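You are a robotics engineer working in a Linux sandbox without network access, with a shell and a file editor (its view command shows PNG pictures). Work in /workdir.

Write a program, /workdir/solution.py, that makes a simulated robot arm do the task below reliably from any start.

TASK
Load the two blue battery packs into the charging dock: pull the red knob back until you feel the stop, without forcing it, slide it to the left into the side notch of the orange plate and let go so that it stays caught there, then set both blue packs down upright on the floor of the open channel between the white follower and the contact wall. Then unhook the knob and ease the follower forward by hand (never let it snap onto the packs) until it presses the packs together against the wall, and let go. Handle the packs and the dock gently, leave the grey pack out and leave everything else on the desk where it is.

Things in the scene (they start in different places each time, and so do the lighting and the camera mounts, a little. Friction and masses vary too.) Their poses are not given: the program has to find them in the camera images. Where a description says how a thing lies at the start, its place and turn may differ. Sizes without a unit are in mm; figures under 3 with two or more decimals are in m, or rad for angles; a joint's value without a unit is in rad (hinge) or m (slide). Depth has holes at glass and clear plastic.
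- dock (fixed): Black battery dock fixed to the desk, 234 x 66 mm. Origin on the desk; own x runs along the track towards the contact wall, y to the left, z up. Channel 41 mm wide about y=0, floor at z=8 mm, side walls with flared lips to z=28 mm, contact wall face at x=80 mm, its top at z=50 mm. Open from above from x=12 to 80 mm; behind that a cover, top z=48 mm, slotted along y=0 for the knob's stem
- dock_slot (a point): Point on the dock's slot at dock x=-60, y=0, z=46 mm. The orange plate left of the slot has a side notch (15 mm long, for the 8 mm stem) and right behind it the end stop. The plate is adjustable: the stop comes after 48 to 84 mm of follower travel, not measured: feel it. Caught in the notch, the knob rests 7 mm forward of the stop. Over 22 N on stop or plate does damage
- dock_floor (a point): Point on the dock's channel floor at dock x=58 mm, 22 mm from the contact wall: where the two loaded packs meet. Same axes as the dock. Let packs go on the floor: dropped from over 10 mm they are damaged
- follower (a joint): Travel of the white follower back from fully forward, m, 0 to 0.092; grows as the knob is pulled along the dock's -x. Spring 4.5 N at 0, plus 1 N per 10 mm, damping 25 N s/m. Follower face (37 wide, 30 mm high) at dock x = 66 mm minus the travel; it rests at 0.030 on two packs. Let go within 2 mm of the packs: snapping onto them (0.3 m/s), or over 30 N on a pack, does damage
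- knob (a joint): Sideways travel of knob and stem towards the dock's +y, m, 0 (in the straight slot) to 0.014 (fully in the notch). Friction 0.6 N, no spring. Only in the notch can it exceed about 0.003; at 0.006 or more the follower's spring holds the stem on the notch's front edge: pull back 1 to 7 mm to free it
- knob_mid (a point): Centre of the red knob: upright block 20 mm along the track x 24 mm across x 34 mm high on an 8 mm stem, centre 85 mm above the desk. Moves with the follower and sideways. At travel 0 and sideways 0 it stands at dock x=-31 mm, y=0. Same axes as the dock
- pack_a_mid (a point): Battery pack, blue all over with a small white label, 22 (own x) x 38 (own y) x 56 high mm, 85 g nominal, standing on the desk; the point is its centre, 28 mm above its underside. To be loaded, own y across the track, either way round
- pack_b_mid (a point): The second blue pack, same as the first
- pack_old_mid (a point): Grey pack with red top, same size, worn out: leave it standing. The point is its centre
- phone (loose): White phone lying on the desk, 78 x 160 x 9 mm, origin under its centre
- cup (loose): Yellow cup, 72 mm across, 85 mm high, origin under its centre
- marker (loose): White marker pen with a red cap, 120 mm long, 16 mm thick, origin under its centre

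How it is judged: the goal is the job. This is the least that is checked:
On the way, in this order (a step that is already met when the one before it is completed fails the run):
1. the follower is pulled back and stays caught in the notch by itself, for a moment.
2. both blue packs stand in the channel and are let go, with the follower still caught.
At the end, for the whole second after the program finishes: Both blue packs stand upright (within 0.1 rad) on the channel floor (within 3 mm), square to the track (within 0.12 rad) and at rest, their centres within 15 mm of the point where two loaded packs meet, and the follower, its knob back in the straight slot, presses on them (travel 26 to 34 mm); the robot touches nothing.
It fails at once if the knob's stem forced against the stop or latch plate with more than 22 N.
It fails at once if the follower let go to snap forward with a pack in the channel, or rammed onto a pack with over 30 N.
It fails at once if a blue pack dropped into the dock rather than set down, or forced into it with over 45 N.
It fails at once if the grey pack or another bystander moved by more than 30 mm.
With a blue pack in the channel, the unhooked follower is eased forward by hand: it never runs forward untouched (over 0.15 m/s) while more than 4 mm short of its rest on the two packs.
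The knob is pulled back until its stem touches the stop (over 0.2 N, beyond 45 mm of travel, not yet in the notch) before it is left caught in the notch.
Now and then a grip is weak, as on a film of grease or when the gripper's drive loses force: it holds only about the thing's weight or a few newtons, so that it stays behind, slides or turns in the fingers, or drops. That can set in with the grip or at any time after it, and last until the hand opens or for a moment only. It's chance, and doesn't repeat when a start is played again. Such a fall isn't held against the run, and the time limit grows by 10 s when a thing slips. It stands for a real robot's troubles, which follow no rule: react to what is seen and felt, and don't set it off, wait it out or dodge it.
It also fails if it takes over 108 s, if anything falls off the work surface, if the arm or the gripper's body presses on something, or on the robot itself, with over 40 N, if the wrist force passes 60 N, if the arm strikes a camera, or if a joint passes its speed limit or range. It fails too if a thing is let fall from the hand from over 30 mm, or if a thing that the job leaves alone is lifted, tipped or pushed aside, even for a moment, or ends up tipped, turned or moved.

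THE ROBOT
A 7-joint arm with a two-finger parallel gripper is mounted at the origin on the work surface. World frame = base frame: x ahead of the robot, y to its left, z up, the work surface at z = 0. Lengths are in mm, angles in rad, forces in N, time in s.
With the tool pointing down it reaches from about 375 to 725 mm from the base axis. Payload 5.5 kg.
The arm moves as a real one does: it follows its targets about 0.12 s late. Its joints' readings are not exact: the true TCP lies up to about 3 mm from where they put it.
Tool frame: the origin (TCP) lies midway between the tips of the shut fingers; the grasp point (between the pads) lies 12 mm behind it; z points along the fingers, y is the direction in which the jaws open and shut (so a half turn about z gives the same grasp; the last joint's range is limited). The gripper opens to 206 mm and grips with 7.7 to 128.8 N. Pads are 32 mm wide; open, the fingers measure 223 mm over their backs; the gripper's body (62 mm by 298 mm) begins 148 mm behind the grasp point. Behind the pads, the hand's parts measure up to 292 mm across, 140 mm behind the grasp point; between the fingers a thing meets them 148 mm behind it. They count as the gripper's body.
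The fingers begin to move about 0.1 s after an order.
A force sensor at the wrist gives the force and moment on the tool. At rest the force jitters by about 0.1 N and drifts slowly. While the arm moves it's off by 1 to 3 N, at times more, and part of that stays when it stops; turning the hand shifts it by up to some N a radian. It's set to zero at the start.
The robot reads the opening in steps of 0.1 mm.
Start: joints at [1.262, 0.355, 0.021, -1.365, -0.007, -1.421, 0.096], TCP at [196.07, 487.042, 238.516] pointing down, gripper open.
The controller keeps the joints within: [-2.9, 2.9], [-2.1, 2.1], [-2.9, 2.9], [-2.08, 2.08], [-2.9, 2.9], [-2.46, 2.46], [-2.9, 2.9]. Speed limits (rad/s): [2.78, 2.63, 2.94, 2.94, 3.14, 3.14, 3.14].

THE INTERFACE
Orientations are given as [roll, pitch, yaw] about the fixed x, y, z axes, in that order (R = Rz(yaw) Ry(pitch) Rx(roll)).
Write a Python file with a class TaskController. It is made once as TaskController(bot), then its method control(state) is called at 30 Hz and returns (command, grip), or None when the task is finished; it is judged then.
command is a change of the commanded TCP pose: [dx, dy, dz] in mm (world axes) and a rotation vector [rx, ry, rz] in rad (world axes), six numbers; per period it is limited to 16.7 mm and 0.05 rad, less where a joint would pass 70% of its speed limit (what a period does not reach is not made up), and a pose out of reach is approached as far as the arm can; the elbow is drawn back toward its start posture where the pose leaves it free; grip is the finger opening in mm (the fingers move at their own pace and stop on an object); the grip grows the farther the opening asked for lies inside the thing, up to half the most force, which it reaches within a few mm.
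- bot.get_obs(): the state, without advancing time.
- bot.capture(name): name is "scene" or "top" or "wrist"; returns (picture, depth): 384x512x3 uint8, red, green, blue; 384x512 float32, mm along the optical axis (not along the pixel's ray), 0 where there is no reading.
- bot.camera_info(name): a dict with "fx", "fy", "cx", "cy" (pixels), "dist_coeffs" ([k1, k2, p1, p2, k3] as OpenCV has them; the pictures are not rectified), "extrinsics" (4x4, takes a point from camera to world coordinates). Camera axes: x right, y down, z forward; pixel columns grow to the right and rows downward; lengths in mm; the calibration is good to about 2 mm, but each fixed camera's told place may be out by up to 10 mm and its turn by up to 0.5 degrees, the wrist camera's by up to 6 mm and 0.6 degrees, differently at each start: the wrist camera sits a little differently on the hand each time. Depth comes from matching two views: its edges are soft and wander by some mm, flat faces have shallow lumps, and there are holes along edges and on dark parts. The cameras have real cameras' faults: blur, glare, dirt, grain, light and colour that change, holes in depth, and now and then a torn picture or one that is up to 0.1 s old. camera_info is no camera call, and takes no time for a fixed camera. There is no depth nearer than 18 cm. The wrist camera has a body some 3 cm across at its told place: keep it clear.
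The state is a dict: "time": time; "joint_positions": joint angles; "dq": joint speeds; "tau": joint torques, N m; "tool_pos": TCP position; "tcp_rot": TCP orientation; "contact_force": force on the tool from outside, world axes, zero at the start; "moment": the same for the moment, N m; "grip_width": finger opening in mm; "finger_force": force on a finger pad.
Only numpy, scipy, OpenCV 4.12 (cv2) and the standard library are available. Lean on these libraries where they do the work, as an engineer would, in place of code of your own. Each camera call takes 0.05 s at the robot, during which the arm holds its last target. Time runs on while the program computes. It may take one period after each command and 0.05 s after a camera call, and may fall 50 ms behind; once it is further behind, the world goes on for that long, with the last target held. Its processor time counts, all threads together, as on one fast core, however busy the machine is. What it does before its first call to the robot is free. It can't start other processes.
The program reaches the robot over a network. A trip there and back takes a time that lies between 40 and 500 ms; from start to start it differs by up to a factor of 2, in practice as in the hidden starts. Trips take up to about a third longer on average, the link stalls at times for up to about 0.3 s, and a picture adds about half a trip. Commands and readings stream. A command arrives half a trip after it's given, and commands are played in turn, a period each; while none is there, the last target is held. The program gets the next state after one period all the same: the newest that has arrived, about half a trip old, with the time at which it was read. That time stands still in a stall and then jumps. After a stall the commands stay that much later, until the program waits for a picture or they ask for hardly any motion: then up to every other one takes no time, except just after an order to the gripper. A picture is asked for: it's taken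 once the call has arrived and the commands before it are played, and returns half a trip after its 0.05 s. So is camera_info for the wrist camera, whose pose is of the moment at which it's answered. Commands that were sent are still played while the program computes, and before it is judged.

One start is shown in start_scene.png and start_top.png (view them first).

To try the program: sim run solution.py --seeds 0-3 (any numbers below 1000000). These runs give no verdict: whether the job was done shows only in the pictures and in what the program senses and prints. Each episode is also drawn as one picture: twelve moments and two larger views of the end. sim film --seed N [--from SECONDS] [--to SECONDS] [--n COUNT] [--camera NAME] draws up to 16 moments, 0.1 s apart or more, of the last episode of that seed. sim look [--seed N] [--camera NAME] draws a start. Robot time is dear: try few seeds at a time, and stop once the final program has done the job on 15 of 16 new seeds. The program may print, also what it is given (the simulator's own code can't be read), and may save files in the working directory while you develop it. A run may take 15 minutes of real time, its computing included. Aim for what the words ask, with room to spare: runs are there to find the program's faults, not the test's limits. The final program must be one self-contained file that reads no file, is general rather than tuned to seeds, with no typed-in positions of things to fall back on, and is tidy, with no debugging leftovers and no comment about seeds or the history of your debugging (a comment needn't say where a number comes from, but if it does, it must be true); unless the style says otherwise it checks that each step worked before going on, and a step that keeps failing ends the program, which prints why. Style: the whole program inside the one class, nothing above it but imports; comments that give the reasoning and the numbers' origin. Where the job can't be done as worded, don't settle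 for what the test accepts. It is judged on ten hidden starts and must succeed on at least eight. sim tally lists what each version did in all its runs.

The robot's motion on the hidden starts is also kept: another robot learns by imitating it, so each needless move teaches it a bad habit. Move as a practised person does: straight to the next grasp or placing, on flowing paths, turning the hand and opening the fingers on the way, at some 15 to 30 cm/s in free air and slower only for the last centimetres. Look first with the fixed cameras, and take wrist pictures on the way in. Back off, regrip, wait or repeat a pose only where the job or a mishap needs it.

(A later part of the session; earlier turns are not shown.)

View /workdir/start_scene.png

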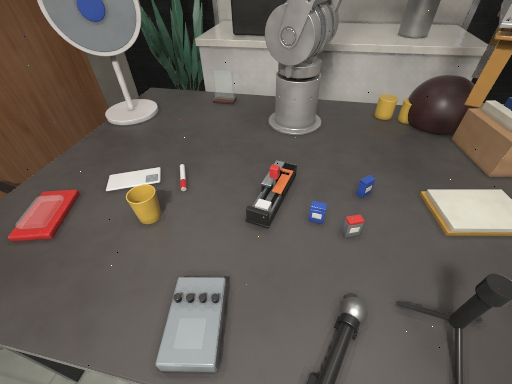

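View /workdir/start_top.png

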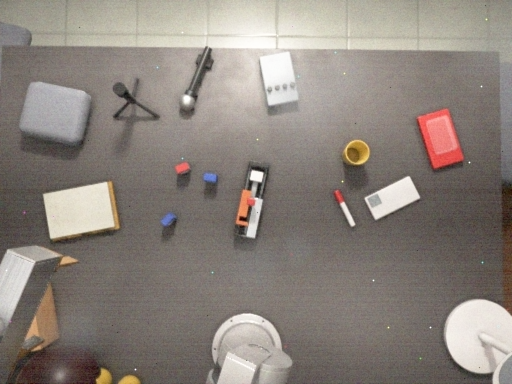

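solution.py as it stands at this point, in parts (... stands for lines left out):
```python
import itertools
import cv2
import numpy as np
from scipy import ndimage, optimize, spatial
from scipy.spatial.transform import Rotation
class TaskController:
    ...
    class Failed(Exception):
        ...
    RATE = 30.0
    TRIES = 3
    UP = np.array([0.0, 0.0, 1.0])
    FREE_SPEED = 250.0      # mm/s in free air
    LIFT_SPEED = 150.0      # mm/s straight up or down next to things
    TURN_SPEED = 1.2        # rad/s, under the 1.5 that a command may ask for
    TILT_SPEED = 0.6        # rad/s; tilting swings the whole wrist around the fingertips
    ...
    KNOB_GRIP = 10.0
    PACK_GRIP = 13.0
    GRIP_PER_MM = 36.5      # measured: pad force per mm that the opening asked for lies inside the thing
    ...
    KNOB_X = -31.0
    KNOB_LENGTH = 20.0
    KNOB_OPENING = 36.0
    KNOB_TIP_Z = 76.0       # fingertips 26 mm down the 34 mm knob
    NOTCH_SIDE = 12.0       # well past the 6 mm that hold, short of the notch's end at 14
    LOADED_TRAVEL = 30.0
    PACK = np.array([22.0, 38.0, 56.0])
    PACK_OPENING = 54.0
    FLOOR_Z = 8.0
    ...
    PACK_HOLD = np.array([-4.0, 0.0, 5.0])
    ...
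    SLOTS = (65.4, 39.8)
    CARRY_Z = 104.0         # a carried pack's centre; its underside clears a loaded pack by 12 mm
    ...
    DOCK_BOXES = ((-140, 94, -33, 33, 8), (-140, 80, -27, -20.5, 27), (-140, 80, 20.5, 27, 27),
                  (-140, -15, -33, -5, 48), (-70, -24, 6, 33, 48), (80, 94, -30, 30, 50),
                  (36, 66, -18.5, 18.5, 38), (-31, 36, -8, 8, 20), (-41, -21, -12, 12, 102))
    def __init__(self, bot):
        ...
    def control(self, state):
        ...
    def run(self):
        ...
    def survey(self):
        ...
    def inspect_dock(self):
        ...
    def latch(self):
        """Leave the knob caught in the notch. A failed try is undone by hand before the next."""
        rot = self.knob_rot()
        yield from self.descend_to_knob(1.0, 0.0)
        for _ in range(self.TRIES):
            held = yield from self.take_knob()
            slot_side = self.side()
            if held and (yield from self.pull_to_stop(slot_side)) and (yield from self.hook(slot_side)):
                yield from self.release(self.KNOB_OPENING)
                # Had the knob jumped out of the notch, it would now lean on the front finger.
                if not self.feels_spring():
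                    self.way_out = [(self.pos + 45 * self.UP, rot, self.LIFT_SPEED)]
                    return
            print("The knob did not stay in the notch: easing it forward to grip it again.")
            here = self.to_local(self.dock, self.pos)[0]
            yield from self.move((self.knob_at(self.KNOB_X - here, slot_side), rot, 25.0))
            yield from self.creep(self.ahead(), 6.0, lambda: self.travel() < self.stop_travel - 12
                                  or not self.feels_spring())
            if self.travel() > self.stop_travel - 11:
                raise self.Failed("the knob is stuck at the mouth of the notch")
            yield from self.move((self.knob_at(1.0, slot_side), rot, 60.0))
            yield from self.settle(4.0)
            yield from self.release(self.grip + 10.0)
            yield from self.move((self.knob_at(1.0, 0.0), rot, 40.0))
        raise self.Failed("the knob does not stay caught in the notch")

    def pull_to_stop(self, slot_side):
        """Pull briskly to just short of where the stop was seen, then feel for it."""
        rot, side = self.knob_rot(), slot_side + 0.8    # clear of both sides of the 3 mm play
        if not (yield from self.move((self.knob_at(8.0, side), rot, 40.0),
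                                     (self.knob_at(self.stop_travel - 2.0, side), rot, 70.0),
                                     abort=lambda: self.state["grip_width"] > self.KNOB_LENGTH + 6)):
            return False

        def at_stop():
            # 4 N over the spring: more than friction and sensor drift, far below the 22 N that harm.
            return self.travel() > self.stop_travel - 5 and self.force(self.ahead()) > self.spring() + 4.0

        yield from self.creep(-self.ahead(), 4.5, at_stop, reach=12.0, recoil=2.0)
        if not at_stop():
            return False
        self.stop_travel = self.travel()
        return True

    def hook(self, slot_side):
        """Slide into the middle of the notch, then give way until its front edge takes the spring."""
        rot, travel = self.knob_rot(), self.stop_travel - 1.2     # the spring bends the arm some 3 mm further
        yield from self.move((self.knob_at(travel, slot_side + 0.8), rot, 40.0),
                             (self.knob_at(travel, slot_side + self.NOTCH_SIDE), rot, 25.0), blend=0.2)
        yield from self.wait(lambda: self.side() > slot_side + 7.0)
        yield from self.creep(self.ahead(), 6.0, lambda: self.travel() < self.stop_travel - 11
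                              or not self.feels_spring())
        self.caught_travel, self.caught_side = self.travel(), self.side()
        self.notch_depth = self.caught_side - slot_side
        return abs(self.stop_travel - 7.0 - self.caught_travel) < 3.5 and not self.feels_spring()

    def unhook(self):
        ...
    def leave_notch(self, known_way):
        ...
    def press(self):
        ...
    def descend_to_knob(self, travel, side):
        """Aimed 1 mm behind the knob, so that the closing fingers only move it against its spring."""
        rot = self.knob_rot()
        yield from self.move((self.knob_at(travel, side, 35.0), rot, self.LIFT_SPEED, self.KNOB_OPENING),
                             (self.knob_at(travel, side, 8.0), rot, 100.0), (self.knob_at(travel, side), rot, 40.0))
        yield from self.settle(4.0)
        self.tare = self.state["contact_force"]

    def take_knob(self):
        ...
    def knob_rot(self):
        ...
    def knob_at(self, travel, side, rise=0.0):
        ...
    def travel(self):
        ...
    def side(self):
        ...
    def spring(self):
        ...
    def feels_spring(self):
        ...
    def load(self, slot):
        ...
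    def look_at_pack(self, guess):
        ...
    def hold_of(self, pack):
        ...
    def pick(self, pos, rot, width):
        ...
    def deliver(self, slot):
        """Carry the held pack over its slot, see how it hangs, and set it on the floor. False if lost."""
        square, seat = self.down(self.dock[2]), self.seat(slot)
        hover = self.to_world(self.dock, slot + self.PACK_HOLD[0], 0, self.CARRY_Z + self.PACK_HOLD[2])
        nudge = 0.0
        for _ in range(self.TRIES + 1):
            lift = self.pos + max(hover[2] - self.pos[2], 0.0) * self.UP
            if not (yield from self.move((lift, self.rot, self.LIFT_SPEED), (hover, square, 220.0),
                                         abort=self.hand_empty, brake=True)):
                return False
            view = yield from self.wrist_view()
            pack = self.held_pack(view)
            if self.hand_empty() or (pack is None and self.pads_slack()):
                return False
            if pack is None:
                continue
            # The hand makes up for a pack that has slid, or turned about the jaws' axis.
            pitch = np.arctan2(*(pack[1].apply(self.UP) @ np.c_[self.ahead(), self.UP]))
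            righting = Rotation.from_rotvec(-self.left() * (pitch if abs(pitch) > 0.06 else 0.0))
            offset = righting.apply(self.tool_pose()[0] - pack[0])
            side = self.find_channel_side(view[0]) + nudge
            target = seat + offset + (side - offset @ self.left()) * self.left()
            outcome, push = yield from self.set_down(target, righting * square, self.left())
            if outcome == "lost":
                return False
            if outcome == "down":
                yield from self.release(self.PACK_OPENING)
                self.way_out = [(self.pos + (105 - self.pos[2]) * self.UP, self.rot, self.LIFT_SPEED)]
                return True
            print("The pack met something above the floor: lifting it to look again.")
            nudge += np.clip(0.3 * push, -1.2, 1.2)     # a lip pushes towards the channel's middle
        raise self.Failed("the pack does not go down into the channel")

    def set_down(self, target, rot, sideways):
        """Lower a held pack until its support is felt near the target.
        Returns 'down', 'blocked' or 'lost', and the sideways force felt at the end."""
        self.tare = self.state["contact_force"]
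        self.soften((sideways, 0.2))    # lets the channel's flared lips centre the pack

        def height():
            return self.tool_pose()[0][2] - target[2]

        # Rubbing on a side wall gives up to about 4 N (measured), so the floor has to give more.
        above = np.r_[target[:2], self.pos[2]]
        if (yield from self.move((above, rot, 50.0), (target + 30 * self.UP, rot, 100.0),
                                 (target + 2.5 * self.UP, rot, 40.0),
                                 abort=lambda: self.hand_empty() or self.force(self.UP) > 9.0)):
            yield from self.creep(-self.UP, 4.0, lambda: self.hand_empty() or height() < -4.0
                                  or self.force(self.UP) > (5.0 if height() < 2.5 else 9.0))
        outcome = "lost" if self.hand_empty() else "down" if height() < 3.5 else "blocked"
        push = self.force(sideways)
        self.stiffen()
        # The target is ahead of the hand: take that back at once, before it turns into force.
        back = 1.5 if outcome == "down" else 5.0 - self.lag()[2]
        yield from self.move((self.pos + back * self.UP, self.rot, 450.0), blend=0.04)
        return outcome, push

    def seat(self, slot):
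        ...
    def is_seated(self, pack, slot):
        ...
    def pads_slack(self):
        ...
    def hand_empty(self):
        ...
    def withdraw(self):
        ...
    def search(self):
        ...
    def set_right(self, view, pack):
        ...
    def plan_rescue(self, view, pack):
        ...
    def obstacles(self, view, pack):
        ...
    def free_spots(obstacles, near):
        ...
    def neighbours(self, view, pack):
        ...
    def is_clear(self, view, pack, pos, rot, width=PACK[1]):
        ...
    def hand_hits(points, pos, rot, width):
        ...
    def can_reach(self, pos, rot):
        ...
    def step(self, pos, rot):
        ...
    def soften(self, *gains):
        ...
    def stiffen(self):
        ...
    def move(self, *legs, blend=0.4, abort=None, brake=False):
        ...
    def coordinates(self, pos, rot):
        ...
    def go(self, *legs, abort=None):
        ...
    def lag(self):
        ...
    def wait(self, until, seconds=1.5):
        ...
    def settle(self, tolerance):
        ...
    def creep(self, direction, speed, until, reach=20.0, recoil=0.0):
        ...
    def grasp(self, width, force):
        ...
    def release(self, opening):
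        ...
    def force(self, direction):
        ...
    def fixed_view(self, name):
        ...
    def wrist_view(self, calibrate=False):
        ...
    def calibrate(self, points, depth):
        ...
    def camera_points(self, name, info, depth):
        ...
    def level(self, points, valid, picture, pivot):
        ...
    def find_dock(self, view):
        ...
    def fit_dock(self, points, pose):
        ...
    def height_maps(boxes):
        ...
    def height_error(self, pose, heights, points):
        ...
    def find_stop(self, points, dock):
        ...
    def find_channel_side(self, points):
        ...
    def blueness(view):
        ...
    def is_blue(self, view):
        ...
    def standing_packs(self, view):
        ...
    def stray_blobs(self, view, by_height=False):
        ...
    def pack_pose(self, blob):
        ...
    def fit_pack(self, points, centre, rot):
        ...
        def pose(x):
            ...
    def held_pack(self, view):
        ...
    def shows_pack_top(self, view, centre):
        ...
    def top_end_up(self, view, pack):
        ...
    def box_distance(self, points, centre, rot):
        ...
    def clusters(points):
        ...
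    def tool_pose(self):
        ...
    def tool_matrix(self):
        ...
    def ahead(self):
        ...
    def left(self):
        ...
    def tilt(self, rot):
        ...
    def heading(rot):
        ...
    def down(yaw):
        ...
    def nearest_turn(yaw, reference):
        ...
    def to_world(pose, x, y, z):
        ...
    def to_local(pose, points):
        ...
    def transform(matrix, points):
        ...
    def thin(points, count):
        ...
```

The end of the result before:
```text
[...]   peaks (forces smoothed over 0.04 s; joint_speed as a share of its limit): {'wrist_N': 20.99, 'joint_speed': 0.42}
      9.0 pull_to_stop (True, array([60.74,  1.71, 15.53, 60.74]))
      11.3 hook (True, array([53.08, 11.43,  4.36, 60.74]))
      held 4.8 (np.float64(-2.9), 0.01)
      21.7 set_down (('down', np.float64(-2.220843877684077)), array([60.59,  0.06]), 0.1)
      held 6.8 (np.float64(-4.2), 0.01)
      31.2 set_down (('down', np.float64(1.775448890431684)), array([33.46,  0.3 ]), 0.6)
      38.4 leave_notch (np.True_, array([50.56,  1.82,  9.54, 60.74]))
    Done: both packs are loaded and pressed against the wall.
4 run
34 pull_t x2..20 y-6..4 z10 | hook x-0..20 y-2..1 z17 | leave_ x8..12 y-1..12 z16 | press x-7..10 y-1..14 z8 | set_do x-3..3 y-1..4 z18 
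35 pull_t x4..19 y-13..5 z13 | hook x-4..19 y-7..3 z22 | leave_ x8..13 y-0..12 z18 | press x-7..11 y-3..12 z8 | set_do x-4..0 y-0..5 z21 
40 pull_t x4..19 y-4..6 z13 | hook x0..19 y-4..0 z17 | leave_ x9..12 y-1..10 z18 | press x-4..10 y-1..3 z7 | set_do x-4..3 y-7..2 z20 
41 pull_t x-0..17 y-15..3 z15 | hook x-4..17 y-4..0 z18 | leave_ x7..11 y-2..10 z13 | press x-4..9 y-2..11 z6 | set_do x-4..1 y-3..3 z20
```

```bash
cd /workdir; python3 plot.py 41 5.6 8.2 3; python3 plot.py 35 6 9 3; python3 plot.py 11 5.3 7.6 3
```

```text
5.61 [-32.0  -0.0  76.0] [-31.2   1.9  75.9] F [-0.4 -0.4  0.2] g 19.7 w 34.1 ff 0.0 latch/take_knob/grasp/wait
5.71 [-32.0  -0.0  76.0] [-31.6   1.5  75.5] F [-0.2 -1.3  0.2] g 19.7 w 22.1 ff 0.0 latch/take_knob/grasp/wait
5.81 [-32.0  -0.0  76.0] [-31.3   1.1  75.1] F [ 2.6 -0.3  1.7] g 19.7 w 20.0 ff 1.3 latch/take_knob/grasp/wait
5.91 [-32.2   0.1  76.0] [-31.4   1.0  74.9] F [-0.2  2.3 14.7] g 19.7 w 20.0 ff 10.0 latch/g/pull_to_stop/move
6.01 [-33.6   0.4  76.0] [-31.3   1.0  74.9] F [ 0.4  2.6 12.6] g 19.7 w 20.0 ff 10.1 latch/g/pull_to_stop/move
6.11 [-36.9   1.1  76.0] [-31.4   1.0  74.9] F [2.5 1.3 9.7] g 19.7 w 20.0 ff 10.1 latch/g/pull_to_stop/move
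6.21 [-42.0   1.7  76.0] [-31.4   1.0  75.0] F [3.4 0.5 6.2] g 19.7 w 20.0 ff 10.2 latch/g/pull_to_stop/move
6.31 [-48.5   1.9  76.0] [-31.9   1.1  75.0] F [ 5.5 -1.3  1.4] g 19.7 w 20.0 ff 10.2 latch/g/pull_to_stop/move
6.41 [-55.5   1.9  76.0] [-34.6   1.8  75.0] F [ 6.1 -1.4  0.8] g 19.7 w 20.0 ff 10.2 latch/g/pull_to_stop/move
6.51 [-62.5   1.9  76.0] [-38.8   2.9  75.0] F [ 8.7 -6.5 -0.9] g 19.7 w 20.0 ff 10.4 latch/g/pull_to_stop/move
6.61 [-69.5   1.9  76.0] [-43.3   3.4  75.1] F [ 12.8 -13.9  -7.0] g 19.7 w 20.0 ff 10.9 latch/g/pull_to_stop/move
6.71 [-76.5   1.9  76.0] [-49.4   3.4  75.1] F [ 13.6 -12.7 -11.5] g 19.7 w 20.0 ff 11.3 latch/g/pull_to_stop/move
6.81 [-82.9   1.9  76.0] [-56.8   3.3  75.1] F [12.8 -9.5 -9.6] g 19.7 w 20.0 ff 11.0 latch/g/pull_to_stop/move
6.91 [-86.9   1.9  76.0] [-64.2   3.1  75.1] F [12.5 -6.2 -7.3] g 19.7 w 20.0 ff 11.2 latch/g/pull_to_stop/move
7.01 [-88.2   1.9  76.0] [-71.3   3.0  75.1] F [11.9 -3.3 -6.1] g 19.7 w 20.0 ff 11.5 latch/g/pull_to_stop/move
7.11 [-88.2   1.9  76.0] [-78.1   2.9  75.1] F [11.5 -2.3 -3.9] g 19.7 w 20.0 ff 11.7 latch/g/pull_to_stop/creep
7.21 [-88.4   1.9  76.0] [-83.2   3.0  75.1] F [10.0 -1.1 -2.9] g 19.7 w 20.0 ff 11.5 latch/g/pull_to_stop/creep
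7.31 [-88.8   1.9  76.0] [-85.3   3.0  75.1] F [ 9.8 -0.4 -2.9] g 19.7 w 20.0 ff 11.3 latch/g/pull_to_stop/creep
7.41 [-89.3   1.9  76.0] [-85.5   2.7  75.1] F [10.3  0.2 -3.6] g 19.7 w 20.0 ff 11.1 latch/g/pull_to_stop/creep
7.51 [-89.7   1.9  76.0] [-85.5   2.3  75.1] F [10.3 -0.3 -3.5] g 19.7 w 20.0 ff 10.9 latch/g/pull_to_stop/creep
7.61 [-90.2   1.9  76.0] [-85.8   2.0  75.1] F [10.5 -0.1 -1.4] g 19.7 w 20.0 ff 10.7 latch/g/pull_to_stop/creep
7.71 [-90.6   1.9  76.0] [-86.4   1.9  75.1] F [10.6 -0.5 -2.2] g 19.7 w 20.0 ff 10.5 latch/g/pull_to_stop/creep
7.81 [-91.1   1.9  76.0] [-87.1   1.8  75.1] F [10.8 -0.2 -2.3] g 19.7 w 20.0 ff 10.4 latch/g/pull_to_stop/creep
7.91 [-91.5   1.9  76.0] [-87.7   1.7  75.1] F [10.9 -0.2 -3.1] g 19.7 w 20.0 ff 10.3 latch/g/pull_to_stop/creep
8.01 [-92.0   1.9  76.0] [-88.2   1.5  75.1] F [10.9 -0.3 -3.0] g 19.7 w 20.0 ff 10.3 latch/g/pull_to_stop/creep
8.11 [-92.4   1.9  76.0] [-88.8   1.4  75.1] F [10.7 -0.1 -2.9] g 19.7 w 20.0 ff 10.3 latch/g/pull_to_stop/creep
6.01 [-36.8   1.3  76.0] [-30.9   1.4  75.1] F [5.5 3.3 7.0] g 19.7 w 20.0 ff 10.4 latch/g/pull_to_stop/move
6.11 [-41.9   2.0  76.0] [-31.1   1.4  75.1] F [5.9 3.0 4.8] g 19.7 w 20.0 ff 10.4 latch/g/pull_to_stop/move
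6.21 [-48.4   2.2  76.0] [-31.9   1.5  75.2] F [ 6.5 -0.0  1.4] g 19.7 w 20.0 ff 10.4 latch/g/pull_to_stop/move
6.31 [-55.3   2.2  76.0] [-34.6   2.0  75.2] F [ 7.5 -1.0  0.4] g 19.7 w 20.0 ff 10.5 latch/g/pull_to_stop/move
6.42 [-62.3   2.2  76.0] [-39.0   3.3  75.2] F [ 9.9 -4.4 -0.6] g 19.7 w 20.0 ff 10.8 latch/g/pull_to_stop/move
6.51 [-69.3   2.2  76.0] [-43.1   3.5  75.2] F [ 12.0 -10.0  -6.0] g 19.7 w 20.0 ff 10.6 latch/g/pull_to_stop/move
6.62 [-76.3   2.2  76.0] [-49.2   3.7  75.3] F [ 14.7 -13.2 -11.2] g 19.7 w 20.0 ff 11.3 latch/g/pull_to_stop/move
6.72 [-83.3   2.2  76.0] [-56.2   3.6  75.3] F [ 14.6 -10.5 -12.5] g 19.7 w 20.0 ff 11.0 latch/g/pull_to_stop/move
6.82 [-90.3   2.2  76.0] [-63.4   3.5  75.3] F [ 14.7  -8.3 -10.3] g 19.7 w 20.0 ff 10.9 latch/g/pull_to_stop/move
6.91 [-97.1   2.2  76.0] [-69.9   3.4  75.2] F [14.7 -7.0 -9.1] g 19.7 w 20.0 ff 10.8 latch/g/pull_to_stop/move
7.01 [-102.1    2.2   76.0] [-76.9   3.3  75.2] F [13.7 -5.1 -6.0] g 19.7 w 20.0 ff 10.7 latch/g/pull_to_stop/move
7.12 [-104.2    2.2   76.0] [-84.5   3.2  75.2] F [14.6 -3.4 -3.7] g 19.7 w 20.0 ff 10.7 latch/g/pull_to_stop/move
7.21 [-104.5    2.2   76.0] [-90.7   3.1  75.2] F [14.8 -1.9 -2.8] g 19.7 w 20.0 ff 10.7 latch/g/pull_to_stop/move
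7.31 [-104.5    2.2   76.0] [-96.5   3.1  75.2] F [13.2 -1.1 -1.8] g 19.7 w 20.0 ff 10.5 latch/g/pull_to_stop/creep
7.41 [-104.8    2.2   76.0] [-99.9   3.2  75.2] F [12.3 -0.5  0.4] g 19.7 w 20.0 ff 10.4 latch/g/pull_to_stop/creep
7.51 [-105.2    2.2   76.0] [-100.4    3.2   75.2] F [12.4  0.4  0.2] g 19.7 w 20.0 ff 10.5 latch/g/pull_to_stop/creep
7.61 [-105.7    2.2   76.0] [-100.4    3.2   75.2] F [12.4  0.2 -0.0] g 19.7 w 20.0 ff 10.5 latch/g/pull_to_stop/creep
7.71 [-106.1    2.2   76.0] [-100.4    3.2   75.2] F [12.5  0.3  0.1] g 19.7 w 20.0 ff 10.6 latch/g/pull_to_stop/creep
7.81 [-106.4    2.2   76.0] [-100.4    3.2   75.1] F [11.9  0.5  4.5] g 19.7 w 20.0 ff 10.6 latch/g/pull_to_stop/creep
7.91 [-106.7    2.2   76.0] [-100.7    3.1   75.1] F [13.1  0.7  1.0] g 19.7 w 20.0 ff 10.7 latch/g/pull_to_stop/creep
8.01 [-107.2    2.2   76.0] [-101.3    3.1   75.1] F [12.7  0.5  1.3] g 19.7 w 20.0 ff 10.7 latch/g/pull_to_stop/creep
8.11 [-107.6    2.2   76.0] [-101.7    3.1   75.2] F [12.7  0.0 -0.0] g 19.7 w 20.0 ff 10.7 latch/g/pull_to_stop/creep
8.21 [-107.9    2.2   76.0] [-101.9    3.1   75.2] F [12.6 -0.1 -0.8] g 19.7 w 20.0 ff 10.7 latch/g/pull_to_stop/creep
8.31 [-108.2    2.2   76.0] [-102.2    3.1   75.2] F [12.7 -0.1 -1.0] g 19.7 w 20.0 ff 10.7 latch/g/pull_to_stop/creep
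8.41 [-108.7    2.2   76.0] [-102.8    3.1   75.2] F [12.6  0.7 -0.9] g 19.7 w 20.0 ff 10.7 latch/g/pull_to_stop/creep
8.51 [-109.1    2.2   76.0] [-103.3    3.1   75.2] F [12.9  1.0  0.2] g 19.7 w 20.0 ff 10.6 latch/g/pull_to_stop/creep
8.61 [-109.6    2.2   76.0] [-103.6    3.1   75.2] F [12.8  0.8 -0.1] g 19.7 w 20.0 ff 10.6 latch/g/pull_to_stop/creep
8.72 [-110.0    2.2   76.0] [-103.9    3.0   75.2] F [12.9  1.2 -0.3] g 19.7 w 20.0 ff 10.7 latch/g/pull_to_stop/creep
8.81 [-110.3    2.2   76.0] [-104.3    3.0   75.2] F [13.0  1.0 -0.2] g 19.7 w 20.0 ff 10.7 latch/g/pull_to_stop/creep
8.92 [-110.8    2.2   76.0] [-104.8    3.0   75.2] F [13.1  0.7 -0.5] g 19.7 w 20.0 ff 10.7 latch/g/pull_to_stop/creep
5.32 [-32.0  -0.0  76.0] [-32.6   1.2  78.8] F [-0.5 -0.0 -0.5] g 36.0 w 36.3 ff 0.0 latch/descend_to_knob/move
5.42 [-32.0  -0.0  76.0] [-32.4   1.7  76.8] F [-0.2  0.1  0.1] g 19.7 w 36.0 ff 0.0 latch/take_knob/grasp
5.52 [-32.0  -0.0  76.0] [-32.0   1.1  76.3] F [ 0.2 -0.2  0.4] g 19.7 w 36.0 ff 0.0 latch/take_knob/grasp
5.62 [-32.0  -0.0  76.0] [-31.9   0.8  75.8] F [ 0.2 -0.1  0.2] g 19.7 w 29.0 ff 0.0 latch/take_knob/grasp
5.72 [-32.0  -0.0  76.0] [-31.6   0.6  75.4] F [ 4.9 -0.1  3.2] g 19.7 w 20.9 ff 2.2 latch/take_knob/grasp
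5.82 [-32.0   0.0  76.0] [-31.1   0.5  75.1] F [4.1 0.5 8.9] g 19.7 w 20.0 ff 9.0 latch/g/pull_to_stop/move
5.91 [-32.5   0.1  76.0] [-31.1   0.5  75.0] F [ 2.2  1.0 15.0] g 19.7 w 20.0 ff 10.0 latch/g/pull_to_stop/move
6.02 [-34.5   0.5  76.0] [-31.1   0.5  75.1] F [ 5.3  0.7 10.1] g 19.7 w 20.0 ff 10.3 latch/g/pull_to_stop/move
6.12 [-38.5   1.0  76.0] [-31.3   0.5  75.1] F [ 5.5 -0.1  7.9] g 19.7 w 20.0 ff 10.2 latch/g/pull_to_stop/move
6.22 [-44.3   1.3  76.0] [-32.0   0.6  75.1] F [ 6.1 -0.3  7.2] g 19.7 w 20.0 ff 10.2 latch/g/pull_to_stop/move
6.32 [-51.0   1.3  76.0] [-34.4   0.3  75.1] F [6.5 5.7 5.7] g 19.7 w 20.0 ff 10.3 latch/g/pull_to_stop/move
6.42 [-58.0   1.3  76.0] [-38.5  -0.1  75.1] F [ 7.8 12.5  3.6] g 19.7 w 20.0 ff 10.7 latch/g/pull_to_stop/move
6.52 [-65.0   1.3  76.0] [-44.7   0.3  75.1] F [8.4 2.5 5.0] g 19.7 w 20.0 ff 10.1 latch/g/pull_to_stop/move
6.62 [-72.0   1.3  76.0] [-51.8   0.8  75.1] F [8.6 0.3 4.4] g 19.7 w 20.0 ff 10.3 latch/g/pull_to_stop/move
6.72 [-79.0   1.3  76.0] [-58.8   0.3  75.1] F [10.0  2.2 -0.9] g 19.7 w 20.0 ff 10.3 latch/g/pull_to_stop/move
6.82 [-86.0   1.3  76.0] [-65.6   0.4  75.1] F [10.1  2.7 -2.1] g 19.7 w 20.0 ff 10.4 latch/g/pull_to_stop/move
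6.92 [-93.0   1.3  76.0] [-72.6   0.4  75.2] F [11.8  1.7 -2.6] g 19.7 w 20.0 ff 10.4 latch/g/pull_to_stop/move
7.02 [-100.0    1.3   76.0] [-79.4   0.4  75.2] F [11.2  1.2 -4.1] g 19.7 w 20.0 ff 10.4 latch/g/pull_to_stop/move
7.12 [-106.1    1.3   76.0] [-86.3   0.4  75.2] F [12.4  1.2 -5.5] g 19.7 w 20.0 ff 10.5 latch/g/pull_to_stop/move
7.22 [-109.4    1.3   76.0] [-93.2   0.4  75.2] F [13.0  0.9 -6.4] g 19.7 w 20.0 ff 10.5 latch/g/pull_to_stop/move
7.32 [-110.2    1.3   76.0] [-99.8   0.4  75.2] F [13.1  0.6 -6.7] g 19.7 w 20.0 ff 10.6 latch/g/pull_to_stop/move
7.42 [-110.4    1.3   76.0] [-105.2    0.4   75.2] F [12.8  0.6 -7.2] g 19.7 w 20.0 ff 10.6 latch/g/pull_to_stop/creep
7.52 [-110.9    1.3   76.0] [-107.6    0.4   75.2] F [12.5  0.0 -7.5] g 19.7 w 20.0 ff 10.6 latch/g/pull_to_stop/creep
```

```bash
cd /workdir; python3 - <<'E'
s=open('solution.py').read()
def sub(a,b):
    global s
    assert a in s,a
    s=s.replace(a,b)
sub('''        rot, side = self.knob_rot(), slot_side + 0.8    # clear of both sides of the 3 mm play
        if not (yield from self.move((self.knob_at(8.0, side), rot, 40.0),
                                     (self.knob_at(self.stop_travel - 2.0, side), rot, 70.0),
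''','''        rot = self.knob_rot()
        # The joints break loose one by one and swing the hand sideways, the less the gentler the start.
        if not (yield from self.move((self.knob_at(8.0, slot_side), rot, 25.0),
                                     (self.knob_at(self.stop_travel - 2.0, slot_side), rot, 60.0),
''')
sub("self.knob_at(travel, slot_side + 0.8), rot, 40.0","self.knob_at(travel, slot_side), rot, 40.0")
sub("side = self.find_channel_side(view[0]) + nudge","# The wall's place and the first look are about equally sure, so the aim lies between them.\n            side = 0.6 * self.find_channel_side(view[0]) + nudge")
sub('''        # Rubbing on a side wall gives up to about 4 N (measured), so the floor has to give more.
        above = np.r_[target[:2], self.pos[2]]
''','''        recent = [0.0] * 4

        def stopped():
            # Sliding in over a lip pushes back too, but for under 0.1 s (measured).
            recent.append(self.force(self.UP))
            return self.hand_empty() or min(recent[-4:]) > 9.0 or recent[-1] > 25.0

        above = np.r_[target[:2], self.pos[2]]
''')
sub('''                                 (target + 2.5 * self.UP, rot, 40.0),
                                 abort=lambda: self.hand_empty() or self.force(self.UP) > 9.0)):
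            yield from self.creep(-self.UP, 4.0, lambda: self.hand_empty() or height() < -4.0
                                  or self.force(self.UP) > (5.0 if height() < 2.5 else 9.0))
''','''                                 (target + 2.5 * self.UP, rot, 40.0), abort=stopped)):
            # Rubbing on a side wall gives up to about 4 N (measured), so the floor has to give more.
            yield from self.creep(-self.UP, 4.0, lambda: stopped() or height() < -4.0
                                  or (height() < 2.5 and self.force(self.UP) > 5.0))
''')
open('solution.py','w').write(s)
E
sed -n 1,470p solution.py; awk 'length>120{print FILENAME": "FNR}' solution.py; python3 -m pyflakes solution.py
```

```text
import itertools

import cv2
import numpy as np
from scipy import ndimage, optimize, spatial
from scipy.spatial.transform import Rotation


class TaskController:
    """Latches the dock's follower back, loads the two blue packs and eases the follower onto them.

    The steps are generators that yield one command per period. Lengths are in mm and forces in N.
    A planar pose is (x, y, yaw); a pack in space is (centre, rotation); a view is a pair of arrays,
    world points and their colours. Sizes come from the task's description unless marked measured.
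    """

    class Failed(Exception):
        """A step keeps failing; the message says why."""

    RATE = 30.0
    TRIES = 3
    UP = np.array([0.0, 0.0, 1.0])
    FREE_SPEED = 250.0      # mm/s in free air
    LIFT_SPEED = 150.0      # mm/s straight up or down next to things
    TURN_SPEED = 1.2        # rad/s, under the 1.5 that a command may ask for
    TILT_SPEED = 0.6        # rad/s; tilting swings the whole wrist around the fingertips

    # The arm is stiff, so any misalignment with the dock turns into force. Light grips cap that
    # force at what the pads' friction passes on, about twice the grip.
    KNOB_GRIP = 10.0
    PACK_GRIP = 13.0
    GRIP_PER_MM = 36.5      # measured: pad force per mm that the opening asked for lies inside the thing

    # The knob is taken with the jaws along the track: the spring then loads a pad's face, not its friction.
    KNOB_X = -31.0
    KNOB_LENGTH = 20.0
    KNOB_OPENING = 36.0
    KNOB_TIP_Z = 76.0       # fingertips 26 mm down the 34 mm knob
    NOTCH_SIDE = 12.0       # well past the 6 mm that hold, short of the notch's end at 14
    LOADED_TRAVEL = 30.0

    PACK = np.array([22.0, 38.0, 56.0])
    PACK_OPENING = 54.0
    FLOOR_Z = 8.0
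    # Fingertips from a held pack's centre: 4 mm back, so that the 32 mm pads keep off the wall
    # and the first pack, and 5 mm up, so that they stay above the side walls and the follower.
    PACK_HOLD = np.array([-4.0, 0.0, 5.0])
    # The shortest latch leaves 55 mm for 44 mm of packs: 3.6 mm at the wall, between them and behind.
    SLOTS = (65.4, 39.8)
    CARRY_Z = 104.0         # a carried pack's centre; its underside clears a loaded pack by 12 mm

    # The dock with its knob fully forward, as boxes (x0, x1, y0, y1, top), partly measured in wrist
    # depth pictures. Of the adjustable plate, only a part that is there at every setting is listed.
    DOCK_BOXES = ((-140, 94, -33, 33, 8), (-140, 80, -27, -20.5, 27), (-140, 80, 20.5, 27, 27),
                  (-140, -15, -33, -5, 48), (-70, -24, 6, 33, 48), (80, 94, -30, 30, 50),
                  (36, 66, -18.5, 18.5, 38), (-31, 36, -8, 8, 20), (-41, -21, -12, 12, 102))

    def __init__(self, bot):
        self.bot = bot
        self.dock_heights = self.height_maps(self.DOCK_BOXES)
        self.rays = {}
        self.state = None
        self.stalled = False
        self.pos = self.rot = self.grip = None      # what the arm has been told so far
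        self.give = np.zeros(3)                     # added to that position by yielding to forces
        self.softness = np.zeros((3, 3))
        self.tare = np.zeros(3)
        self.way_out = []                           # legs that clear the last thing; they begin the next move
        self.wrist_info = self.hand_eye = None
        self.dock = None
        self.waiting = []                           # planar poses of the packs not yet fetched
        self.loaded = []                            # centres of the packs in the channel
        self.clutter = None                         # points of the things on the desk
        self.stop_travel = self.caught_travel = None
        self.caught_side = self.notch_depth = None  # where the hand left the knob, and how far in
        self.job = self.run()

    def control(self, state):
        self.stalled = self.state is not None and state["time"] <= self.state["time"]
        self.state = state
        try:
            return next(self.job), self.grip
        except StopIteration:
            print("Done: both packs are loaded and pressed against the wall.")
        except self.Failed as why:
            print("Giving up:", why)
        return None

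    def run(self):
        self.pos, self.rot = self.tool_pose()
        self.grip = self.state["grip_width"]
        self.survey()
        yield from self.inspect_dock()
        yield from self.latch()
        for slot in self.SLOTS:
            yield from self.load(slot)
        yield from self.unhook()
        yield from self.press()

    # ------------------------------------------------------------------ finding the dock and the packs

    def survey(self):
        """Place the dock and the packs roughly with the fixed cameras, before anything moves."""
        self.wrist_info = self.bot.camera_info("wrist")
        self.hand_eye = np.linalg.inv(self.tool_matrix()) @ self.wrist_info["extrinsics"]
        for name in ("top", "scene") * self.TRIES:
            view = self.fixed_view(name)
            if self.dock is None:
                self.dock = self.find_dock(view)
                self.clutter = view[0][~self.is_blue(view) & (view[0][:, 2] > 12) & (view[0][:, 2] < 200)]
            for pack in self.standing_packs(view):
                if len(self.waiting) < 2 and all(np.linalg.norm(pack[:2] - p[:2]) > 35 for p in self.waiting):
                    self.waiting.append(pack)
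            if self.dock is not None and len(self.waiting) == 2:
                return
        raise self.Failed("the fixed cameras do not show the dock and two blue packs")

    def inspect_dock(self):
        """Look on the way down to the knob, while the whole dock still shows between the open fingers."""
        yield from self.move((self.to_world(self.dock, -25, 20, 165), self.knob_rot(), 280.0), blend=0.7)
        for _ in range(self.TRIES):
            points = (yield from self.wrist_view(calibrate=True))[0]
            dock, score = self.fit_dock(points, self.fit_dock(points, self.dock)[0])
            self.stop_travel, agreement = self.find_stop(points, dock)
            if score > 0.5 and agreement > 0.9:
                self.dock = dock
                return
        raise self.Failed("the wrist camera does not show the dock and its notch clearly")

    # ------------------------------------------------------------------------------------- the knob

    def latch(self):
        """Leave the knob caught in the notch. A failed try is undone by hand before the next."""
        rot = self.knob_rot()
        yield from self.descend_to_knob(1.0, 0.0)
        for _ in range(self.TRIES):
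            held = yield from self.take_knob()
            slot_side = self.side()
            if held and (yield from self.pull_to_stop(slot_side)) and (yield from self.hook(slot_side)):
                yield from self.release(self.KNOB_OPENING)
                # Had the knob jumped out of the notch, it would now lean on the front finger.
                if not self.feels_spring():
                    self.way_out = [(self.pos + 45 * self.UP, rot, self.LIFT_SPEED)]
                    return
            print("The knob did not stay in the notch: easing it forward to grip it again.")
            here = self.to_local(self.dock, self.pos)[0]
            yield from self.move((self.knob_at(self.KNOB_X - here, slot_side), rot, 25.0))
            yield from self.creep(self.ahead(), 6.0, lambda: self.travel() < self.stop_travel - 12
                                  or not self.feels_spring())
            if self.travel() > self.stop_travel - 11:
                raise self.Failed("the knob is stuck at the mouth of the notch")
            yield from self.move((self.knob_at(1.0, slot_side), rot, 60.0))
            yield from self.settle(4.0)
            yield from self.release(self.grip + 10.0)
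            yield from self.move((self.knob_at(1.0, 0.0), rot, 40.0))
        raise self.Failed("the knob does not stay caught in the notch")

    def pull_to_stop(self, slot_side):
        """Pull briskly to just short of where the stop was seen, then feel for it."""
        rot = self.knob_rot()
        # The joints break loose one by one and swing the hand sideways, the less the gentler the start.
        if not (yield from self.move((self.knob_at(8.0, slot_side), rot, 25.0),
                                     (self.knob_at(self.stop_travel - 2.0, slot_side), rot, 60.0),
                                     abort=lambda: self.state["grip_width"] > self.KNOB_LENGTH + 6)):
            return False

        def at_stop():
            # 4 N over the spring: more than friction and sensor drift, far below the 22 N that harm.
            return self.travel() > self.stop_travel - 5 and self.force(self.ahead()) > self.spring() + 4.0

        yield from self.creep(-self.ahead(), 4.5, at_stop, reach=12.0, recoil=2.0)
        if not at_stop():
            return False
        self.stop_travel = self.travel()
        return True

    def hook(self, slot_side):
        """Slide into the middle of the notch, then give way until its front edge takes the spring."""
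        rot, travel = self.knob_rot(), self.stop_travel - 1.2     # the spring bends the arm some 3 mm further
        yield from self.move((self.knob_at(travel, slot_side), rot, 40.0),
                             (self.knob_at(travel, slot_side + self.NOTCH_SIDE), rot, 25.0), blend=0.2)
        yield from self.wait(lambda: self.side() > slot_side + 7.0)
        yield from self.creep(self.ahead(), 6.0, lambda: self.travel() < self.stop_travel - 11
                              or not self.feels_spring())
        self.caught_travel, self.caught_side = self.travel(), self.side()
        self.notch_depth = self.caught_side - slot_side
        return abs(self.stop_travel - 7.0 - self.caught_travel) < 3.5 and not self.feels_spring()

    def unhook(self):
        """Check the packs, take the knob and bring it into the straight slot, ahead of the notch."""
        rot, travel, side = self.knob_rot(), self.caught_travel + 1.0, self.caught_side
        lift = (self.pos + max(122 - self.pos[2], 0.0) * self.UP, self.rot, self.LIFT_SPEED)
        yield from self.move(lift, (self.knob_at(travel, side, 46.0), rot, 200.0, self.KNOB_OPENING))
        for _ in range(self.TRIES):
            view = yield from self.wrist_view()
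            if all(self.shows_pack_top(view, centre) for centre in self.loaded):
                break
        else:
            raise self.Failed("the two packs are not both standing in the channel")
        yield from self.descend_to_knob(travel, side)
        known_way = self.notch_depth - 0.5
        for _ in range(self.TRIES):
            if (yield from self.take_knob()) and (yield from self.leave_notch(known_way)):
                return
            # The hand stays down, so the front finger is in the knob's way should it come free.
            print("The knob did not come out of the notch: gripping it again.")
            yield from self.release(self.KNOB_LENGTH + 5.0)
            yield from self.move((self.knob_at(travel, side), rot, 30.0))
            yield from self.settle(4.0)
            known_way = 0.0     # it may have slid in the fingers: feel all the way for the slot
        raise self.Failed("the knob does not come out of the notch")

    def leave_notch(self, known_way):
        """Pull off the notch's edge, slide right until the slot's side is felt, and try going forward."""
        rot, caught, left = self.knob_rot(), self.caught_travel, self.left()
        start = self.side()
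        # Under load the hand stays some 3 mm short of its target: this frees the stem by about 2 mm.
        yield from self.move((self.knob_at(caught + 5.5, start), rot, 20.0),
                             (self.knob_at(caught + 5.5, start - known_way), rot, 25.0), blend=0.2)
        yield from self.creep(-left, 6.0, lambda: self.force(left) > 3.5, reach=17.0 - known_way, recoil=1.8)
        yield from self.creep(self.ahead(), 6.0, lambda: self.travel() < caught - 2.5 or not self.feels_spring())
        return self.travel() < caught - 2.0 and self.feels_spring()

    def press(self):
        """Ease the follower forward until the packs, not the hand, carry the spring; then let go."""
        rot, ahead = self.knob_rot(), self.ahead()
        side = self.to_local(self.dock, self.pos)[1]
        yield from self.move((self.knob_at(self.LOADED_TRAVEL + 3.0, side), rot, 35.0), blend=0.5,
                             abort=lambda: self.force(ahead) < -4.0)
        # Sliding the packs takes about 2 of the spring's 7.5 N; a jam shows as the hand pushing.
        yield from self.creep(ahead, 5.0, lambda: self.force(ahead) < (
            2.0 if self.travel() < self.LOADED_TRAVEL + 2.0 else -4.0), reach=12.0, recoil=1.0)
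        if self.force(ahead) > 2.0:
            raise self.Failed("the follower meets no packs; the knob is still held")
        # In a gaping grip the knob has left the front finger and lies anywhere up to the rear one.
        least = self.travel()
        most = least + self.state["grip_width"] - self.KNOB_LENGTH
        yield from self.release(self.state["grip_width"] + 16.0)
        yield from self.move((self.pos + 60 * self.UP, rot, self.LIFT_SPEED))
        if least > self.LOADED_TRAVEL + 4.0 or most < self.LOADED_TRAVEL - 4.0:
            raise self.Failed(f"the follower came to rest at {least:.0f} mm, not on two seated packs")

    def descend_to_knob(self, travel, side):
        """Aimed 1 mm behind the knob, so that the closing fingers only move it against its spring."""
        rot = self.knob_rot()
        yield from self.move((self.knob_at(travel, side, 35.0), rot, self.LIFT_SPEED, self.KNOB_OPENING),
                             (self.knob_at(travel, side, 8.0), rot, 100.0), (self.knob_at(travel, side), rot, 40.0))
        yield from self.settle(4.0)
        self.tare = self.state["contact_force"]

    def take_knob(self):
        held = yield from self.grasp(self.KNOB_LENGTH, self.KNOB_GRIP)
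        self.soften((self.UP, 0.1), (self.left(), 0.15))
        return held

    def knob_rot(self):
        return self.down(self.dock[2] + np.pi / 2)

    def knob_at(self, travel, side, rise=0.0):
        return self.to_world(self.dock, self.KNOB_X - travel, side, self.KNOB_TIP_Z + rise)

    def travel(self):
        """The follower's travel. The knob leans on the front finger even when a weak grip gapes."""
        gape = (self.state["grip_width"] - self.KNOB_LENGTH) / 2
        return self.KNOB_X - self.to_local(self.dock, self.tool_pose()[0])[0] - gape

    def side(self):
        return self.to_local(self.dock, self.tool_pose()[0])[1]

    def spring(self):
        return 4.5 + 0.1 * self.travel()

    def feels_spring(self):
        return self.force(self.ahead()) > 0.5 * self.spring()

    # ------------------------------------------------------------------------------------ the packs

    def load(self, slot):
        """Bring the nearest waiting pack to a slot; if it slips away, find it and take it again."""
        nearest = np.argmin([np.linalg.norm(pose[:2] - self.pos[:2]) for pose in self.waiting])
        guess = self.waiting.pop(int(nearest))
        for _ in range(2 * self.TRIES):
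            view, pack = yield from self.look_at_pack(guess)
            if pack is None:
                guess = self.search()
            elif self.is_seated(pack, slot):
                self.loaded.append(pack[0])
                return
            elif self.tilt(pack[1]) > 0.2 or not self.is_clear(view, pack, *self.hold_of(pack)):
                print("The pack is not standing free: setting it right on the desk.")
                guess = yield from self.set_right(view, pack)
            elif (yield from self.pick(*self.hold_of(pack), self.PACK[1])) and (yield from self.deliver(slot)):
                self.loaded.append(self.seat(slot))
                return
            else:
                print("The pack slipped from the grip: looking for it.")
                yield from self.withdraw()
                guess = self.search()
        raise self.Failed("a blue pack could not be brought into the channel")

    def look_at_pack(self, guess):
        """Come in 35 mm behind the pack, where the fingers do not hide it, and measure it from there."""
        pose = np.r_[guess[:2], self.nearest_turn(guess[2], self.dock[2])]
        yield from self.go((self.to_world(pose, -35, 0, 118), self.down(pose[2]), self.FREE_SPEED, self.PACK_OPENING))
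        for _ in range(2):
            view = yield from self.wrist_view()
            blobs = [blob for blob in self.stray_blobs(view, by_height=True) if len(blob) > 250
                     and np.linalg.norm(blob[:, :2].mean(axis=0) - guess[:2]) < 45]
            if blobs:
                blob = min(blobs, key=lambda b: np.linalg.norm(b[:, :2].mean(axis=0) - guess[:2]))
                return view, self.pack_pose(blob)
        return view, None

    def hold_of(self, pack):
        """The tool's position and rotation for taking a standing pack, turned least from the dock."""
        pose = np.r_[pack[0][:2], self.nearest_turn(self.heading(pack[1]), self.dock[2])]
        return self.to_world(pose, *self.PACK_HOLD[:2], pack[0][2] + self.PACK_HOLD[2]), self.down(pose[2])

    def pick(self, pos, rot, width):
        back = -rot.apply(self.UP)
        self.tare = self.state["contact_force"]
        if not (yield from self.go((pos + 42 * back, rot, self.LIFT_SPEED, width + 16.0), (pos + 8 * back, rot, 100.0),
                                   (pos, rot, 50.0), abort=lambda: self.force(back) > 12.0)):
            yield from self.move((self.tool_pose()[0] + 10 * back, self.rot, self.FREE_SPEED), blend=0.1)
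            return False
        yield from self.settle(4.0)
        return (yield from self.grasp(width, self.PACK_GRIP))

    def deliver(self, slot):
        """Carry the held pack over its slot, see how it hangs, and set it on the floor. False if lost."""
        square, seat = self.down(self.dock[2]), self.seat(slot)
        hover = self.to_world(self.dock, slot + self.PACK_HOLD[0], 0, self.CARRY_Z + self.PACK_HOLD[2])
        nudge = 0.0
        for _ in range(self.TRIES + 1):
            lift = self.pos + max(hover[2] - self.pos[2], 0.0) * self.UP
            if not (yield from self.move((lift, self.rot, self.LIFT_SPEED), (hover, square, 220.0),
                                         abort=self.hand_empty, brake=True)):
                return False
            view = yield from self.wrist_view()
            pack = self.held_pack(view)
            if self.hand_empty() or (pack is None and self.pads_slack()):
                return False
            if pack is None:
                continue
            # The hand makes up for a pack that has slid, or turned about the jaws' axis.
            pitch = np.arctan2(*(pack[1].apply(self.UP) @ np.c_[self.ahead(), self.UP]))
            righting = Rotation.from_rotvec(-self.left() * (pitch if abs(pitch) > 0.06 else 0.0))
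            offset = righting.apply(self.tool_pose()[0] - pack[0])
            # The wall's place and the first look are about equally sure, so the aim lies between them.
            side = 0.6 * self.find_channel_side(view[0]) + nudge
            target = seat + offset + (side - offset @ self.left()) * self.left()
            outcome, push = yield from self.set_down(target, righting * square, self.left())
            if outcome == "lost":
                return False
            if outcome == "down":
                yield from self.release(self.PACK_OPENING)
                self.way_out = [(self.pos + (105 - self.pos[2]) * self.UP, self.rot, self.LIFT_SPEED)]
                return True
            print("The pack met something above the floor: lifting it to look again.")
            nudge += np.clip(0.3 * push, -1.2, 1.2)     # a lip pushes towards the channel's middle
        raise self.Failed("the pack does not go down into the channel")

    def set_down(self, target, rot, sideways):
        """Lower a held pack until its support is felt near the target.
        Returns 'down', 'blocked' or 'lost', and the sideways force felt at the end."""
        self.tare = self.state["contact_force"]
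        self.soften((sideways, 0.2))    # lets the channel's flared lips centre the pack

        def height():
            return self.tool_pose()[0][2] - target[2]

        recent = [0.0] * 4

        def stopped():
            # Sliding in over a lip pushes back too, but for under 0.1 s (measured).
            recent.append(self.force(self.UP))
            return self.hand_empty() or min(recent[-4:]) > 9.0 or recent[-1] > 25.0

        above = np.r_[target[:2], self.pos[2]]
        if (yield from self.move((above, rot, 50.0), (target + 30 * self.UP, rot, 100.0),
                                 (target + 2.5 * self.UP, rot, 40.0), abort=stopped)):
            # Rubbing on a side wall gives up to about 4 N (measured), so the floor has to give more.
            yield from self.creep(-self.UP, 4.0, lambda: stopped() or height() < -4.0
                                  or (height() < 2.5 and self.force(self.UP) > 5.0))
        outcome = "lost" if self.hand_empty() else "down" if height() < 3.5 else "blocked"
        push = self.force(sideways)
        self.stiffen()
        # The target is ahead of the hand: take that back at once, before it turns into force.
        back = 1.5 if outcome == "down" else 5.0 - self.lag()[2]
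        yield from self.move((self.pos + back * self.UP, self.rot, 450.0), blend=0.04)
        return outcome, push

    def seat(self, slot):
        return self.to_world(self.dock, slot, 0, self.FLOOR_Z + self.PACK[2] / 2)

    def is_seated(self, pack, slot):
        """Standing on the channel floor; the first pack must also leave room for the second."""
        x, y = self.to_local(self.dock, pack[0])
        return (self.tilt(pack[1]) < 0.1 and abs(pack[0][2] - self.seat(slot)[2]) < 4
                and abs(np.sin(self.heading(pack[1]) - self.dock[2])) < 0.4
                and abs(y) < 6 and (20 if self.loaded else slot - 2) < x < 80)

    def pads_slack(self):
        return self.state["finger_force"] < 0.25 * self.PACK_GRIP

    def hand_empty(self):
        """Slack pads alone may be a weak grip that still carries the pack, and then the hand must stay
        shut. Only without the pack can the fingers close to the opening asked for."""
        return self.pads_slack() and self.state["grip_width"] < self.grip + 0.15

    # ----------------------------------------------------------------------------- after a pack fell

    def withdraw(self):
        """Open the hand after a failed or lost grip and take it up, clear of the desk's things."""
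        yield from self.release(self.grip + 16.0)
        if self.pos[2] < 100:
            yield from self.move((self.pos + (118 - self.pos[2]) * self.UP, self.rot, self.LIFT_SPEED))

    def search(self):
        """Rough planar pose of the blue pack that is neither waiting nor loaded."""
        for name in ("scene", "top") * self.TRIES:
            blobs = [blob for blob in self.stray_blobs(self.fixed_view(name)) if len(blob) > 25]
            if blobs:
                blob = min(blobs, key=lambda b: np.linalg.norm(b[:, :2].mean(axis=0) - self.pos[:2]))
                top = blob[blob[:, 2] > np.percentile(blob[:, 2], 90) - 12]
                return np.r_[top[:, :2].mean(axis=0), self.dock[2]]
        return np.r_[self.pos[:2], self.dock[2]]      # hidden from both, so under the hand

    def set_right(self, view, pack):
        """Move a fallen or hemmed-in pack to a free spot, upright if one grasp can do that."""
        pack = self.top_end_up(view, pack)
        (pos, rot, width), (end_pos, end_rot), spot = self.plan_rescue(view, pack)
        high = self.pos + max(125 - self.pos[2], 0.0) * self.UP
        self.way_out = [(high, self.rot, self.LIFT_SPEED), (pos - 90 * rot.apply(self.UP), rot, 200.0, width + 16.0)]
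        if (yield from self.pick(pos, rot, width)):
            clear = max(pos[2], end_pos[2]) + 80
            if (yield from self.move((np.r_[pos[:2], clear], rot, 120.0), (np.r_[end_pos[:2], clear], end_rot, 180.0),
                                     abort=self.hand_empty, brake=True)):
                if (yield from self.set_down(end_pos, end_rot, np.zeros(3)))[0] != "lost":
                    yield from self.release(width + 16.0)
                    back = self.pos - 60 * end_rot.apply(self.UP)
                    self.way_out = [(back, end_rot, 120.0), (np.r_[back[:2], 118.0], end_rot, self.LIFT_SPEED)]
                    return spot
        yield from self.withdraw()
        return self.search()

    def plan_rescue(self, view, pack):
        """Choose a grasp and a placing for it. Standing a lying pack up tilts the hand by 45 degrees
        each way, which the arm reaches only leaning across its own direction; where the pack does not
        lie that way, it is first laid down so."""
        centre, pack_rot = pack
        axes = pack_rot.as_matrix().T
        grasps = []
        for jaw, lean, shift in itertools.product((1, 0, 2), (0.0, 0.4, -0.4, 0.8, -0.8), (0.0, 8.0, -8.0, 16.0, -16.0)):
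            if abs(axes[jaw, 2]) > 0.5:
                continue
            across = np.cross(axes[jaw], self.UP)
            across /= np.linalg.norm(across)
            into = np.cos(lean) * np.cross(axes[jaw], across) + np.sin(lean) * across
            # The tips go down to the centre, or as low as keeps a pad's corner 5 mm off the desk.
            pos = centre + shift * across
            pos[2] = max(pos[2], 5.0 + 16.0 * np.hypot(*into[:2]))
            rots = [Rotation.from_matrix(np.c_[np.cross(y, into), y, into]) for y in (axes[jaw], -axes[jaw])]
            rot = min(rots, key=lambda r: abs(self.coordinates(pos, r)[6] - np.arctan2(pos[1], pos[0])))
            if self.can_reach(pos, rot) and self.is_clear(view, pack, pos, rot, self.PACK[jaw]):
                grasps.append((pos, rot, self.PACK[jaw]))
        obstacles = self.obstacles(view, pack)
        spots = self.free_spots(obstacles, centre)
        rest_axis = int(np.argmax(np.abs(axes[:2, 2])))
        flat = Rotation.align_vectors([self.UP], [np.sign(axes[rest_axis, 2]) * axes[rest_axis]])[0]
solution.py: 454
```

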